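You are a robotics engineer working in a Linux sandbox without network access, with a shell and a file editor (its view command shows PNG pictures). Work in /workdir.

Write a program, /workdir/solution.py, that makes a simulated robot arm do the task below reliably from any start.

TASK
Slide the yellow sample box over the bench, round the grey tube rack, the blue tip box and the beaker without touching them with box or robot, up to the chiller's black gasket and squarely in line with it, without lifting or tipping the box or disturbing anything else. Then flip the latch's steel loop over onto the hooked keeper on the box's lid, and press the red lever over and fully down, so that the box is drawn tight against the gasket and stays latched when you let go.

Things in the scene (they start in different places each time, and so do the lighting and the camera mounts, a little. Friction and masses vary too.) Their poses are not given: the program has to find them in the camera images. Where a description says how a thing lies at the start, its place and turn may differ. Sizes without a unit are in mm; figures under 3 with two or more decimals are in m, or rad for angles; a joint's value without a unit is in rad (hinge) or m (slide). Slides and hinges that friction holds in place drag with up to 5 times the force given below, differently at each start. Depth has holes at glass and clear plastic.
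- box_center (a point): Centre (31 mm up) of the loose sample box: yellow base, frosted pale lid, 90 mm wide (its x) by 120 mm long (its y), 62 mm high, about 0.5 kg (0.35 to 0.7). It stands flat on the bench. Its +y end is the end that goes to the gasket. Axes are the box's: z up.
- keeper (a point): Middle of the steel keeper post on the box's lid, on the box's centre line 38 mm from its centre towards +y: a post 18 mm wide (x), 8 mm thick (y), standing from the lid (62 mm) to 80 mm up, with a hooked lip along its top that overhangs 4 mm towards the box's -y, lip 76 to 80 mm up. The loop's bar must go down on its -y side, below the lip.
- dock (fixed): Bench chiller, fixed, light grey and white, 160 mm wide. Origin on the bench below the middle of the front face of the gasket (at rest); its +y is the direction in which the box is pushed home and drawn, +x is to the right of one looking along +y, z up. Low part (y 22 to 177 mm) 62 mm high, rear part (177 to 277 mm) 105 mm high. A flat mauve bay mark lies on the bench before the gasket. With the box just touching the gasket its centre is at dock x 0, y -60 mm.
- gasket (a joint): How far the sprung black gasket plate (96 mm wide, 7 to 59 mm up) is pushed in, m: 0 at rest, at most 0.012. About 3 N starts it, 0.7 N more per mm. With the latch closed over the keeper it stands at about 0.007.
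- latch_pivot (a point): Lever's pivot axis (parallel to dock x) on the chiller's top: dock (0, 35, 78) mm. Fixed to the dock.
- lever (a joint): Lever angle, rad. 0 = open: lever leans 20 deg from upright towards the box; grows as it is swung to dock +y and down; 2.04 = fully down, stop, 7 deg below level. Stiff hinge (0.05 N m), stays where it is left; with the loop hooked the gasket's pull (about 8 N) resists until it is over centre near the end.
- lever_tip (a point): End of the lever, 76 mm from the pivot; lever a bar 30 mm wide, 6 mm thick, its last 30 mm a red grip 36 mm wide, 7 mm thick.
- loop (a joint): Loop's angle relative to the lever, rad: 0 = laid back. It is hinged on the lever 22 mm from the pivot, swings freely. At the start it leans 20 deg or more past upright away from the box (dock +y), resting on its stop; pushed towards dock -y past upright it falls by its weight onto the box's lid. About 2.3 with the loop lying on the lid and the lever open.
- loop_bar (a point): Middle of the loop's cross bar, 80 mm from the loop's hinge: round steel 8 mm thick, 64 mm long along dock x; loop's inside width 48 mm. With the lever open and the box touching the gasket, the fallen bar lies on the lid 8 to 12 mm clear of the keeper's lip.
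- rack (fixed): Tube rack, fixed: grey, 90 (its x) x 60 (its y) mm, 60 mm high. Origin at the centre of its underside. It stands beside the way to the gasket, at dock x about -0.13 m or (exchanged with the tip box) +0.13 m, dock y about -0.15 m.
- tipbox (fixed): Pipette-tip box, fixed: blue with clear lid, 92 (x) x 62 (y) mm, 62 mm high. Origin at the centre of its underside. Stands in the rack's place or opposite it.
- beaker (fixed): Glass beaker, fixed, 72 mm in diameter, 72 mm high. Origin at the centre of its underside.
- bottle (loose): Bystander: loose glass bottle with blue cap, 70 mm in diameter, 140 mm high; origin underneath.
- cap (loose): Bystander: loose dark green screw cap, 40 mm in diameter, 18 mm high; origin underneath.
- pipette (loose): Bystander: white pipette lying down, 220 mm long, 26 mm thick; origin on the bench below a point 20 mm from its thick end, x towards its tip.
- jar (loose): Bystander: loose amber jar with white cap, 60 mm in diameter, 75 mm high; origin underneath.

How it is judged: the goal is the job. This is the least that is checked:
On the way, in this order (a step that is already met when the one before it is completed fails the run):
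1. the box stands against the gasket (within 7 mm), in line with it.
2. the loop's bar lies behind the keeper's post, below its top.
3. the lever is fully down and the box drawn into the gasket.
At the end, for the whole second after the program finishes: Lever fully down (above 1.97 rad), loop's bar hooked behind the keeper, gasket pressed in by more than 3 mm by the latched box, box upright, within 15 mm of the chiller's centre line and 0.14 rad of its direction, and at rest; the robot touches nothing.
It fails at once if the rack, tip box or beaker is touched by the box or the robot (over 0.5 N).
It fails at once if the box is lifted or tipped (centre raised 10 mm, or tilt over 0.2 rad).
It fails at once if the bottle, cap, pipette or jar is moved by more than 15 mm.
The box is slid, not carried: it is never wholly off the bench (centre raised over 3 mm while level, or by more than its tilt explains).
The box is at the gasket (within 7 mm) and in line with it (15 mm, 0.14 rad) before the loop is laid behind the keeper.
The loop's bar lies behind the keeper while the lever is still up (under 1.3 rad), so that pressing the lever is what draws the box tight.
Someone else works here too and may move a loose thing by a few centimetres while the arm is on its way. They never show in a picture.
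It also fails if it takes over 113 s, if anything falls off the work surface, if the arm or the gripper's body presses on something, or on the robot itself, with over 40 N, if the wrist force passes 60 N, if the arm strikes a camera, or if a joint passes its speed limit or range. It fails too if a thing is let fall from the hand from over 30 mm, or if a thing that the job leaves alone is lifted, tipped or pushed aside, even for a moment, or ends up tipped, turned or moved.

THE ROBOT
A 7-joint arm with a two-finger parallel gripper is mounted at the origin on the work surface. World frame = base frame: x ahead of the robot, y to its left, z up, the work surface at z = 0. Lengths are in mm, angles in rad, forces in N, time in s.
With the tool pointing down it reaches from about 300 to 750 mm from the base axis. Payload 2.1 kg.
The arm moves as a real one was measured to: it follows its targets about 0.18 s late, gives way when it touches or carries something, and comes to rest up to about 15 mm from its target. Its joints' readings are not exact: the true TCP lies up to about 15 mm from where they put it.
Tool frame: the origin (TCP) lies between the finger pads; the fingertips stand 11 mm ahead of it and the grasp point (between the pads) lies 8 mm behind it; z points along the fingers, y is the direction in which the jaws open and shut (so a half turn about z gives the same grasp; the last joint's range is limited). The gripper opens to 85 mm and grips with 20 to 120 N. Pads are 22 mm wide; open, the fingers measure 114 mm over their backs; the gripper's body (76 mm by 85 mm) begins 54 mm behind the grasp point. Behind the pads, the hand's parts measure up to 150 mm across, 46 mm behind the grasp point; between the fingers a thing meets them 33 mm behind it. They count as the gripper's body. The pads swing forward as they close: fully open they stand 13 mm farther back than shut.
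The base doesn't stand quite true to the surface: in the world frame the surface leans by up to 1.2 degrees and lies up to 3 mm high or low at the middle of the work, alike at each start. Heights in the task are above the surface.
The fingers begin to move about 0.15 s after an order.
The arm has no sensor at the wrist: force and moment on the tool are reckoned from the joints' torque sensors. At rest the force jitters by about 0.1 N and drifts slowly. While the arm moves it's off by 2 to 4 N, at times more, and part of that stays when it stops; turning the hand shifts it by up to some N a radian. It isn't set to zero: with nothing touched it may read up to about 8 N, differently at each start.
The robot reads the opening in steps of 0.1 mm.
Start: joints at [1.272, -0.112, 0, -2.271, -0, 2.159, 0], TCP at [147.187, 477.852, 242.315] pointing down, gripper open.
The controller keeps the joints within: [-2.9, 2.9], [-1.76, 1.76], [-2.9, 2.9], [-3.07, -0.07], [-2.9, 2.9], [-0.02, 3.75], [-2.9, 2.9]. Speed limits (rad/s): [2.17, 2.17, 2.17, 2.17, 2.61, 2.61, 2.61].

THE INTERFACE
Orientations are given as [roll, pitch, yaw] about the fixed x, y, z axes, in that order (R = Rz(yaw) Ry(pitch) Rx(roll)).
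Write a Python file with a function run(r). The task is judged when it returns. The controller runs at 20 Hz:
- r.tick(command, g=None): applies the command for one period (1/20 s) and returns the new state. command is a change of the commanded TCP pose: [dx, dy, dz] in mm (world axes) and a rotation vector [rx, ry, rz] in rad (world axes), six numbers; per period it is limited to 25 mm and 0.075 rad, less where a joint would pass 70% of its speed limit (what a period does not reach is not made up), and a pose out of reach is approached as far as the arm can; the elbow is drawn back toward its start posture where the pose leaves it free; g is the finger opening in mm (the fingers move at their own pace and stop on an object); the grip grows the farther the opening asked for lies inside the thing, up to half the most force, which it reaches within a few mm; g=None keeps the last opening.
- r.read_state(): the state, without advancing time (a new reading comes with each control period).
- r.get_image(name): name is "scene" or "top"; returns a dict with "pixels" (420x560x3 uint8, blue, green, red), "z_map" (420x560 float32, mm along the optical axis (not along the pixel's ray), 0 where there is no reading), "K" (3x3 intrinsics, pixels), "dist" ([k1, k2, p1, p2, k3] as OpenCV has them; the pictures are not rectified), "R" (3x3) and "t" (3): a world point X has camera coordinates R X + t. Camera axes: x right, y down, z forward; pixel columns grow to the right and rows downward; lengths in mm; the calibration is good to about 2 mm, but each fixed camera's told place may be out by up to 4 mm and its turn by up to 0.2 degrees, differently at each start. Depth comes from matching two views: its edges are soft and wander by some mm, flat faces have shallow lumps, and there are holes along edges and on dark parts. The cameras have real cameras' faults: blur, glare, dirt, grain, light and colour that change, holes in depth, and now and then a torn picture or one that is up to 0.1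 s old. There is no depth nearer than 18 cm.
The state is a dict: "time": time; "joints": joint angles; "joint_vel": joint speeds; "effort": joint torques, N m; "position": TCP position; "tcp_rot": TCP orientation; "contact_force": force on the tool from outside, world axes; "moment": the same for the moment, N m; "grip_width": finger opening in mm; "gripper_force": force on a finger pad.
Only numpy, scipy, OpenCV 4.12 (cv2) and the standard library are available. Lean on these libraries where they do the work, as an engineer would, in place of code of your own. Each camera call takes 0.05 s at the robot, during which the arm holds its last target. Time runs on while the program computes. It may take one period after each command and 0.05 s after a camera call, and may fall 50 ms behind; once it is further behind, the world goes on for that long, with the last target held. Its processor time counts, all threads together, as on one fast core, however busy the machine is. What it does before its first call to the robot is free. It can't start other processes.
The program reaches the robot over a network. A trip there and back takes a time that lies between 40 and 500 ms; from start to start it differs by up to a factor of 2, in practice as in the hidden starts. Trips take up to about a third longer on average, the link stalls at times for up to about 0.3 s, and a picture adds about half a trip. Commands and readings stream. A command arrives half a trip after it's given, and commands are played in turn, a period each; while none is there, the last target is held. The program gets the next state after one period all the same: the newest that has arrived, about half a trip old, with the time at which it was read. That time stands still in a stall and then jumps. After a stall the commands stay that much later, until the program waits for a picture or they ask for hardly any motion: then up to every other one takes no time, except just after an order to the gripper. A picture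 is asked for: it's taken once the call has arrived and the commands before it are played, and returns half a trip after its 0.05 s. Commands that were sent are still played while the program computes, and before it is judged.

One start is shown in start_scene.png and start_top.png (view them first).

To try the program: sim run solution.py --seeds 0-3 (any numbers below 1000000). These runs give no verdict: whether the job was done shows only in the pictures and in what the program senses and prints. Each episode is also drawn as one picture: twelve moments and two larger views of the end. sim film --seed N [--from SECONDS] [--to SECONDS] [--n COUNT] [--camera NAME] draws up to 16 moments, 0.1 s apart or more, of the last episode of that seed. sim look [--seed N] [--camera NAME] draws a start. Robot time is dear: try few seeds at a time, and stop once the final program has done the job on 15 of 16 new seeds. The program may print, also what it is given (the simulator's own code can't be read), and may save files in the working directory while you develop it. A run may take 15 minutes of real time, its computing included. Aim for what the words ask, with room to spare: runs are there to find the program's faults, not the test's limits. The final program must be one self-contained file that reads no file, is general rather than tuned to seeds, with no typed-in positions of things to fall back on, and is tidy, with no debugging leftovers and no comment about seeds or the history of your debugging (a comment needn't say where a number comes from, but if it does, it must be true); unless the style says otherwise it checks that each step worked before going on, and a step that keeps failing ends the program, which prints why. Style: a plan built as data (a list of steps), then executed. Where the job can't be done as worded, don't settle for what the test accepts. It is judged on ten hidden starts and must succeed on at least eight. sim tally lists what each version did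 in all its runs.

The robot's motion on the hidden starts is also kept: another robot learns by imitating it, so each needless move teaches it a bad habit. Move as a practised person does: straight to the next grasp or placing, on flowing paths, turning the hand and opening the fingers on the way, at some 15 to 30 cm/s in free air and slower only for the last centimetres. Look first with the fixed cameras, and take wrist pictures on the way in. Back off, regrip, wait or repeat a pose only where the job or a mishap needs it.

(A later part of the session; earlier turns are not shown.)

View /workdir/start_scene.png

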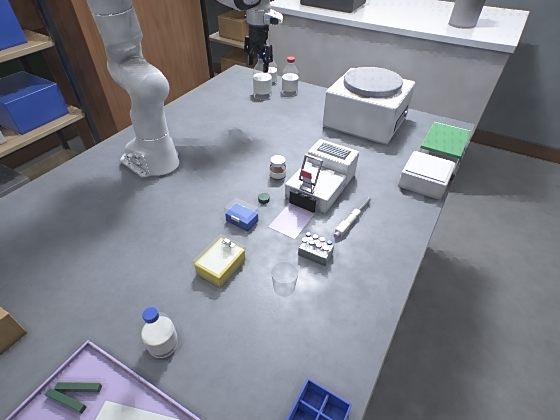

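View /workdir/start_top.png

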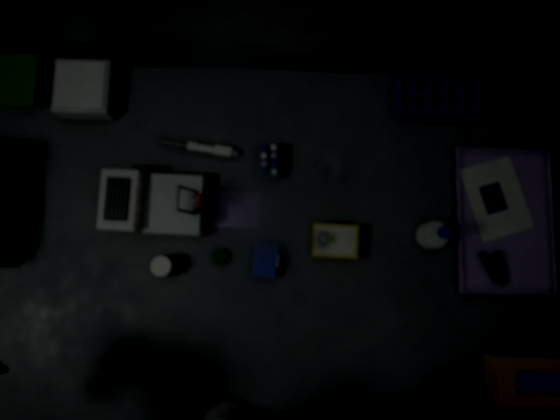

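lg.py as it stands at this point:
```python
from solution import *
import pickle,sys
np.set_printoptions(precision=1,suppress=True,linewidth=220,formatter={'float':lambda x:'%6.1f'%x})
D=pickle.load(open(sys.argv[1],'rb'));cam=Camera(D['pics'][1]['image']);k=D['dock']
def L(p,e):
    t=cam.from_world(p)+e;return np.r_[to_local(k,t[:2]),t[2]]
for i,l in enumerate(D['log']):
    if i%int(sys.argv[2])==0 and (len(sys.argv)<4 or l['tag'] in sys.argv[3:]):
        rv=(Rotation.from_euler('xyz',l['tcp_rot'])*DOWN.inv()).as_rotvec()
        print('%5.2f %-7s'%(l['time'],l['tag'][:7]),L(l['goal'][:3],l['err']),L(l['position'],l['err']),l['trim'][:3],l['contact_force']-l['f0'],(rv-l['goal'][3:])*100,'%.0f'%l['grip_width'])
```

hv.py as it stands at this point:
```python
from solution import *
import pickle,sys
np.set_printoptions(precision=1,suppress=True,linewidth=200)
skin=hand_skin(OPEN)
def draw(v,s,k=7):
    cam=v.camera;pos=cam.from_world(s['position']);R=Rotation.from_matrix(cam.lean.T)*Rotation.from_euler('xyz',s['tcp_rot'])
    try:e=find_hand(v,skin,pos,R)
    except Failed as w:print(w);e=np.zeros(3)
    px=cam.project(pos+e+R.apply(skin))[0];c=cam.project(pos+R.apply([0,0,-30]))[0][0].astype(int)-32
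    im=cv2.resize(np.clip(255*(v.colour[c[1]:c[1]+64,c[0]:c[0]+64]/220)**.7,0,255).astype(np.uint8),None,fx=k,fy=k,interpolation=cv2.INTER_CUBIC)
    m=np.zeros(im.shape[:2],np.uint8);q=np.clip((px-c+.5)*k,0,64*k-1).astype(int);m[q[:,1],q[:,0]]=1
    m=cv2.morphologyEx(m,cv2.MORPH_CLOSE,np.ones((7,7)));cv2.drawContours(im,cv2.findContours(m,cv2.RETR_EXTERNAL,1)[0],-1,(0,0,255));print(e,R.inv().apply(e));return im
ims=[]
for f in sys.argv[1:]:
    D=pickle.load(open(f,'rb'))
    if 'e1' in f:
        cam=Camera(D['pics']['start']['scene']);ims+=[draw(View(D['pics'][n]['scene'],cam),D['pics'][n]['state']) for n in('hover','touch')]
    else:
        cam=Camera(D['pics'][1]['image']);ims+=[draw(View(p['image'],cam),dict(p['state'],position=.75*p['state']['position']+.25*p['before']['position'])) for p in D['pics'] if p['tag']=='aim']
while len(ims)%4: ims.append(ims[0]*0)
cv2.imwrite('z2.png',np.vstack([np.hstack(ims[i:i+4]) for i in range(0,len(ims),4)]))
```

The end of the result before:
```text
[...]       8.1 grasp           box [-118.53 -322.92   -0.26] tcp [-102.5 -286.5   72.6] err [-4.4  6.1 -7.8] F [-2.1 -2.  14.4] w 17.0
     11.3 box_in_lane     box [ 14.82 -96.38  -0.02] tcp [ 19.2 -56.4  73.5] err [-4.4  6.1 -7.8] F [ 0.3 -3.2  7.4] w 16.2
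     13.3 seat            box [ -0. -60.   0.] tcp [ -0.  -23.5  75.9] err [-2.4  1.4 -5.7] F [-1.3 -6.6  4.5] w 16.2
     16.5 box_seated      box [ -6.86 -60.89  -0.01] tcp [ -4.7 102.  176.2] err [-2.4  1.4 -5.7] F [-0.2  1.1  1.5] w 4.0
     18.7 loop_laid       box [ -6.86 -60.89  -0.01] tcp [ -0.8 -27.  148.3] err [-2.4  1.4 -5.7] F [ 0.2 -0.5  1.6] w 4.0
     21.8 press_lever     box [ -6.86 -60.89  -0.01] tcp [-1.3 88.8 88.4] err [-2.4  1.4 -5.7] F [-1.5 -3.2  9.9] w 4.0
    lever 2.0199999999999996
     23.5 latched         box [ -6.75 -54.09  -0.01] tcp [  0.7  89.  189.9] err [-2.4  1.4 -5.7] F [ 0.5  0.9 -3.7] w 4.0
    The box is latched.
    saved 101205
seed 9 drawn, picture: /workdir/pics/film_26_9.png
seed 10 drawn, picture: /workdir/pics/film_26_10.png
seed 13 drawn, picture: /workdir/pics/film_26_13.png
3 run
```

```bash
cd /workdir; python3 lg.py data/run_101205.pkl 2 grasp slide seat; python3 hv.py data/run_97126.pkl data/run_137792.pkl data/run_101205.pkl data/run_115757.pkl 2>&1 | tail -5;python3 hv.py data/run_97126.pkl data/run_137792.pkl data/run_101205.pkl
```

View /workdir/z2.png

```text
 5.42 grasp   [-117.0 -296.7  110.5] [-113.9 -294.2  103.8] [   5.7   -1.2    1.0] [  -0.9   -0.4   -0.0] [   0.8    0.1    1.3] 50
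 5.53 grasp   [-115.5 -297.5  110.0] [-113.6 -294.3  103.9] [   5.2   -1.5    2.0] [  -0.7   -0.1   -0.1] [   0.9    0.1    1.4] 50
 5.62 grasp   [-113.4 -298.0  108.1] [-113.3 -294.0  104.0] [   4.6   -1.9    3.0] [  -0.5   -0.5    0.5] [   0.9    0.1    1.4] 50
 5.72 grasp   [-111.9 -297.5  104.4] [-113.0 -293.6  103.8] [   4.1   -2.3    4.0] [   0.1    0.1    0.0] [   0.9    0.2    1.7] 50
 5.83 grasp   [-111.3 -296.0   99.8] [-112.4 -294.0  103.5] [   3.7   -2.9    4.8] [   0.1   -0.2   -0.0] [   1.0    0.2    2.2] 50
 5.92 grasp   [-110.9 -294.4   95.1] [-111.4 -294.8  103.5] [   3.6   -3.5    5.4] [  -1.2    0.7   -0.0] [   1.2    0.2    2.5] 50
 6.02 grasp   [-110.5 -292.8   90.7] [-110.8 -295.0  102.8] [   3.5   -3.8    5.3] [  -0.6    0.2    0.6] [   1.5    0.2    2.5] 50
 6.10 grasp   [-110.1 -291.5   87.1] [-110.1 -294.8  101.3] [   3.4   -4.1    5.3] [  -1.2    0.6    0.5] [   1.6    0.1    2.4] 50
 6.22 grasp   [-109.8 -290.6   84.2] [-108.2 -293.8   99.1] [   3.2   -4.3    5.2] [  -0.5    0.1    1.3] [   1.6   -0.1    2.2] 50
 6.33 grasp   [-109.6 -289.7   81.8] [-106.6 -292.7   97.0] [   2.7   -4.5    5.0] [   0.3   -0.4    1.2] [   1.5   -0.3    1.9] 50
 6.42 grasp   [-109.4 -288.9   79.5] [-105.8 -291.5   94.0] [   2.1   -4.7    4.7] [   0.1   -0.5    1.4] [   1.3   -0.4    1.6] 50
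 6.51 grasp   [-109.2 -288.1   77.1] [-105.6 -290.7   91.2] [   1.4   -4.9    4.2] [   0.9   -0.9   -0.6] [   1.1   -0.4    1.3] 50
 6.62 grasp   [-109.0 -287.2   74.8] [-105.7 -290.0   88.0] [   0.8   -5.0    3.6] [  -0.3   -0.1   -0.9] [   0.9   -0.3    1.0] 50
 6.72 grasp   [-108.7 -286.4   72.4] [-105.9 -289.5   85.5] [   0.2   -5.0    3.0] [  -0.2   -0.5   -0.5] [   0.7   -0.3    0.7] 50
 6.78 grasp   [-108.5 -285.6   70.1] [-106.1 -289.3   84.3] [  -0.3   -5.0    2.5] [  -1.1   -1.0   -0.3] [   0.6   -0.2    0.6] 50
 6.78 grasp   [-108.3 -284.8   67.7] [-106.1 -289.3   84.3] [  -0.6   -5.0    2.1] [  -1.1   -1.0   -0.3] [   0.6   -0.2    0.6] 50
 7.03 grasp   [-108.1 -283.9   65.4] [-107.1 -287.9   78.3] [  -0.7   -4.9    1.9] [   1.3   -0.6    1.0] [   0.2   -0.2    0.0] 50
 7.12 grasp   [-107.8 -283.1   63.0] [-107.6 -287.2   75.8] [  -1.0   -4.8    1.4] [   1.4   -0.8   -0.1] [   0.1   -0.1   -0.1] 50
 7.22 grasp   [-107.6 -282.3   60.7] [-107.9 -286.5   73.5] [  -1.1   -4.7    0.9] [   0.4   -1.1   -0.3] [   0.1   -0.1   -0.2] 50
 7.30 grasp   [-107.4 -281.5   58.4] [-107.9 -286.0   71.9] [  -1.2   -4.5    0.4] [   0.6   -0.5    0.8] [   0.0   -0.1   -0.3] 50
 7.43 grasp   [-107.2 -280.8   56.6] [-107.6 -285.6   70.0] [  -1.2   -4.4   -0.2] [  -1.8   -0.6    5.9] [  -0.1   -0.2   -0.3] 50
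 7.52 grasp   [-107.6 -285.6   70.0] [-107.5 -285.6   69.8] [  -0.9    0.7  -13.8] [  -2.1   -0.4    8.9] [   0.2   -0.1    0.0] 50
 7.63 grasp   [-107.6 -285.6   70.0] [-107.1 -285.7   69.7] [  -0.9    0.7  -13.3] [  -2.3   -0.7   10.3] [   0.3   -0.3    0.0] 50
 7.72 grasp   [-107.6 -285.6   70.0] [-106.3 -285.7   69.6] [  -1.0    0.7  -12.6] [  -2.5   -0.4   11.4] [   0.4   -0.5   -0.0] 50
 7.83 grasp   [-107.6 -285.6   70.0] [-105.5 -285.6   69.5] [  -1.2    0.7  -11.7] [  -3.2   -0.2   12.0] [   0.4   -0.8   -0.1] 50
 7.92 grasp   [-107.6 -285.6   70.0] [-104.5 -286.1   69.9] [  -1.6    0.7  -10.7] [   2.9   -1.7   11.7] [   0.2   -1.0   -0.1] 47
 8.00 grasp   [-107.6 -285.6   70.0] [-102.4 -286.8   71.4] [  -2.2    0.9   -9.7] [  -2.2   -2.1   12.7] [  -0.2   -1.6   -0.2] 36
 8.12 grasp   [-107.6 -285.6   70.0] [-102.5 -286.5   72.6] [  -2.9    1.0   -8.6] [  -2.9   -2.0   19.2] [  -0.3   -1.5   -0.2] 17
 8.22 slide   [-110.2 -284.2   72.6] [-102.6 -286.5   72.8] [  -0.6    0.2   -9.9] [  -0.7   -2.1   10.9] [  -0.1    0.1   -0.1] 16
 8.32 slide   [-106.5 -282.7   72.6] [-102.6 -286.5   72.8] [  -1.9    0.5   -8.9] [  -0.3   -1.7   10.3] [  -0.1    0.0   -0.6] 16
 8.43 slide   [ -98.4 -279.0   72.6] [-102.6 -286.5   72.8] [  -3.1    0.8   -8.1] [   0.6   -2.0    9.3] [  -0.2   -0.1   -1.9] 16
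 8.51 slide   [ -88.1 -272.7   72.6] [-102.6 -286.5   72.8] [  -4.1    1.2   -7.4] [   1.2   -2.0    8.7] [  -0.3   -0.3   -3.7] 16
 8.61 slide   [ -77.9 -264.8   72.6] [-102.5 -286.5   72.9] [  -4.5    1.9   -6.8] [   1.2   -2.4    7.6] [  -0.5   -0.6   -5.9] 16
 8.72 slide   [ -68.1 -256.3   72.6] [-102.5 -286.1   72.9] [  -4.5    2.5   -6.3] [   0.2   -4.4    8.2] [  -0.7   -0.8   -7.8] 16
 8.82 slide   [ -58.5 -247.6   72.6] [-100.9 -283.0   73.0] [  -4.6    2.9   -5.9] [  -2.1   -3.5    4.5] [  -1.0   -0.8   -9.0] 16
 8.93 slide   [ -49.0 -238.7   72.6] [ -96.0 -275.0   73.1] [  -4.1    3.4   -5.7] [  -0.4   -2.5    2.0] [  -1.1   -0.7   -9.5] 16
 9.02 slide   [ -39.7 -229.6   72.6] [ -88.3 -265.3   73.1] [  -3.4    3.5   -6.0] [  -0.8   -1.6    2.7] [  -1.1   -0.8   -9.6] 16
 9.12 slide   [ -30.8 -220.2   72.6] [ -78.5 -254.6   73.1] [  -2.5    3.4   -6.3] [  -1.1   -2.4    4.1] [  -1.2   -1.0   -9.3] 16
 9.22 slide   [ -22.4 -210.2   72.6] [ -68.3 -244.3   73.2] [  -1.7    3.2   -6.6] [  -1.4   -1.6    2.6] [  -1.4   -1.1   -8.9] 16
 9.32 slide   [ -14.9 -199.7   72.6] [ -57.9 -233.5   73.2] [  -0.9    2.9   -6.9] [  -0.9   -2.3    1.6] [  -1.3   -1.0   -8.1] 16
 9.42 slide   [  -8.5 -188.5   72.6] [ -49.3 -224.9   73.2] [  -0.1    2.4   -7.2] [  -1.5   -2.5    3.2] [  -1.2   -1.0   -7.5] 16
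 9.53 slide   [  -3.4 -176.6   72.6] [ -39.1 -214.9   73.3] [   0.6    2.0   -7.5] [  -0.6   -2.9    3.7] [  -1.1   -0.9   -6.3] 16
 9.62 slide   [   0.3 -164.2   72.6] [ -29.8 -205.6   73.3] [   1.3    1.5   -7.7] [  -0.8   -2.7    4.2] [  -1.0   -0.7   -5.2] 16
 9.72 slide   [   2.8 -151.5   72.6] [ -21.8 -196.6   73.3] [   1.9    1.1   -7.8] [  -0.5   -2.6    4.6] [  -0.8   -0.6   -4.1] 16
 9.82 slide   [   4.4 -138.6   72.6] [ -13.7 -186.3   73.4] [   2.5    0.9   -7.9] [  -0.8   -3.6    4.5] [  -0.7   -0.5   -2.9] 16
 9.92 slide   [   5.4 -125.6   72.6] [  -6.8 -175.3   73.4] [   2.9    0.7   -8.0] [   0.8   -3.4    5.0] [  -0.6   -0.4   -2.0] 16
10.01 slide   [   6.0 -112.7   72.6] [  -2.0 -164.6   73.4] [   3.2    0.6   -8.0] [  -0.6   -3.0    3.7] [  -0.4   -0.2   -1.2] 16
10.12 slide   [   6.3  -99.7   72.6] [   2.0 -150.0   73.4] [   3.3    0.6   -8.1] [  -0.1   -3.0    4.2] [   0.0    0.2   -0.5] 16
10.22 slide   [   6.4  -86.7   72.6] [   4.5 -137.4   73.6] [   3.4    0.6   -8.3] [   0.4   -2.4    4.1] [   0.4    0.7   -0.0] 16
10.32 slide   [   6.5  -74.1   72.6] [   6.9 -124.8   73.8] [   3.4    0.6   -8.5] [  -0.3   -2.0    3.0] [   0.8    1.1    0.3] 16
10.43 slide   [   6.5  -64.1   72.6] [   9.7 -112.5   73.9] [   3.2    0.6   -8.7] [  -1.0   -4.1    3.8] [   0.9    1.3    0.5] 16
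10.53 slide   [   6.5  -58.8   72.6] [  12.5 -100.2   73.8] [   2.9    0.7   -8.9] [  -0.2   -3.7    5.3] [   1.0    1.3    0.6] 16
10.62 slide   [   6.5  -57.4   72.6] [  15.4  -88.3   73.6] [   2.2    0.7   -8.9] [  -0.1   -3.7    6.3] [   0.9    1.2    0.7] 16
10.72 slide   [   6.5  -57.4   72.6] [  18.0  -76.4   73.6] [   1.3    1.0   -8.7] [  -0.3   -3.2    6.2] [   0.8    0.9    0.7] 16
10.82 slide   [   6.5  -57.4   72.6] [  19.5  -65.6   73.5] [  -0.2    1.2   -8.4] [   0.4   -2.7    8.0] [   0.7    0.8    0.8] 16
11.38 seat    [   6.5  -57.3   72.6] [  18.8  -56.4   73.5] [  -2.1    1.4   -8.1] [   2.3   -1.1    6.4] [  -0.0    0.0    0.9] 16
11.46 seat    [   6.4  -56.6   72.7] [  18.3  -56.3   73.5] [  -3.9    1.3   -7.4] [   1.9   -0.8    6.4] [  -0.1    0.0    0.8] 16
11.59 seat    [   6.1  -54.1   72.8] [  17.8  -56.3   73.5] [  -5.7    1.1   -6.8] [   1.7   -1.2    6.4] [  -0.1   -0.0    0.4] 16
11.69 seat    [   5.6  -49.9   73.0] [  17.7  -56.3   73.5] [  -7.3    1.0   -6.2] [   1.8   -1.3    6.6] [  -0.1   -0.1   -0.1] 16
11.79 seat    [   5.0  -45.0   73.2] [  17.0  -56.2   73.5] [  -9.0    0.8   -5.6] [   2.2   -2.1    6.5] [  -0.2   -0.2   -0.7] 16
11.89 seat    [   4.4  -40.3   73.3] [  15.5  -55.6   73.5] [ -10.5    0.7   -5.0] [   2.8   -3.0    6.0] [  -0.3   -0.3   -1.3] 16
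11.98 seat    [   4.0  -36.3   73.5] [  13.3  -53.9   73.5] [ -11.7    0.6   -4.5] [   2.1   -3.2    5.4] [  -0.4   -0.2   -1.5] 16
12.08 seat    [   3.9  -33.2   73.5] [  10.3  -50.3   73.5] [ -12.6    0.6   -4.0] [   2.0   -4.0    4.3] [  -0.3    0.0   -1.2] 16
12.18 seat    [   3.9  -30.6   73.5] [   7.4  -45.9   73.5] [ -13.2    0.7   -3.7] [   1.3   -2.9    6.2] [  -0.3    0.2   -0.7] 16
12.28 seat    [   3.9  -28.1   73.5] [   4.8  -41.5   73.5] [ -13.4    0.8   -3.3] [   1.8   -3.0    5.0] [  -0.4    0.4   -0.1] 16
12.39 seat    [   3.9  -25.6   73.5] [   2.6  -37.7   73.6] [ -13.4    1.0   -2.9] [   0.8   -1.7    4.4] [  -0.5    0.6    0.2] 16
12.49 seat    [   3.9  -23.1   73.5] [   1.2  -35.2   73.6] [ -13.2    1.2   -2.6] [   1.1   -2.0    4.4] [  -0.6    0.7    0.3] 16
12.58 seat    [   3.9  -20.6   73.5] [   0.2  -33.4   73.6] [ -12.7    1.5   -2.3] [   1.8   -2.9    3.7] [  -0.7    0.7    0.3] 16
12.67 seat    [   3.9  -18.1   73.5] [  -0.5  -31.9   73.6] [ -12.2    2.0   -2.1] [   1.7   -3.7    3.9] [  -0.8    0.7    0.2] 16
12.78 seat    [   3.9  -15.6   73.5] [  -1.3  -29.3   73.7] [ -11.5    2.5   -1.9] [   0.7   -3.5    4.4] [  -0.8    0.8    0.1] 16
12.89 seat    [   3.9  -13.2   73.5] [  -1.8  -26.5   73.8] [ -10.7    3.0   -1.6] [   0.4   -3.3    5.8] [  -0.7    0.9    0.1] 16
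12.98 seat    [   3.9  -11.0   73.5] [  -2.0  -24.0   73.8] [  -9.8    3.5   -1.2] [   0.2   -2.7    5.4] [  -0.7    0.9    0.0] 16
13.09 seat    [   3.9   -9.7   73.5] [  -2.0  -20.7   73.8] [  -9.0    3.9   -0.8] [   0.0   -3.6    4.7] [  -0.6    0.9   -0.0] 16
13.19 seat    [   3.9   -9.7   73.5] [  -2.1  -18.9   73.9] [  -8.1    4.3   -0.4] [  -1.6   -6.6    4.2] [  -0.6    0.9   -0.2] 16
13.28 seat    [   3.9   -9.7   73.5] [  -2.1  -18.8   73.9] [  -7.2    4.9   -0.0] [  -1.1   -6.7    4.9] [  -0.7    0.8   -0.4] 16
Traceback (most recent call last):
  File "/workdir/hv.py", line 19, in <module>
    cam=Camera(D['pics'][1]['image']);ims+=[draw(View(p['image'],cam),dict(p['state'],position=.75*p['state']['position']+.25*p['before']['position'])) for p in D['pics'] if p['tag']=='aim']
                                                                                                                              ~^^^^^^^^^^
KeyError: 'before'
[-4.8  6.4 -4.5] [ 5.5 -2.8  6.7]
[-0.2  6.  -7.3] [3.2 0.7 8.9]
[-4.5  6.5 -7. ] [ 2.5 -6.   8.3]
```

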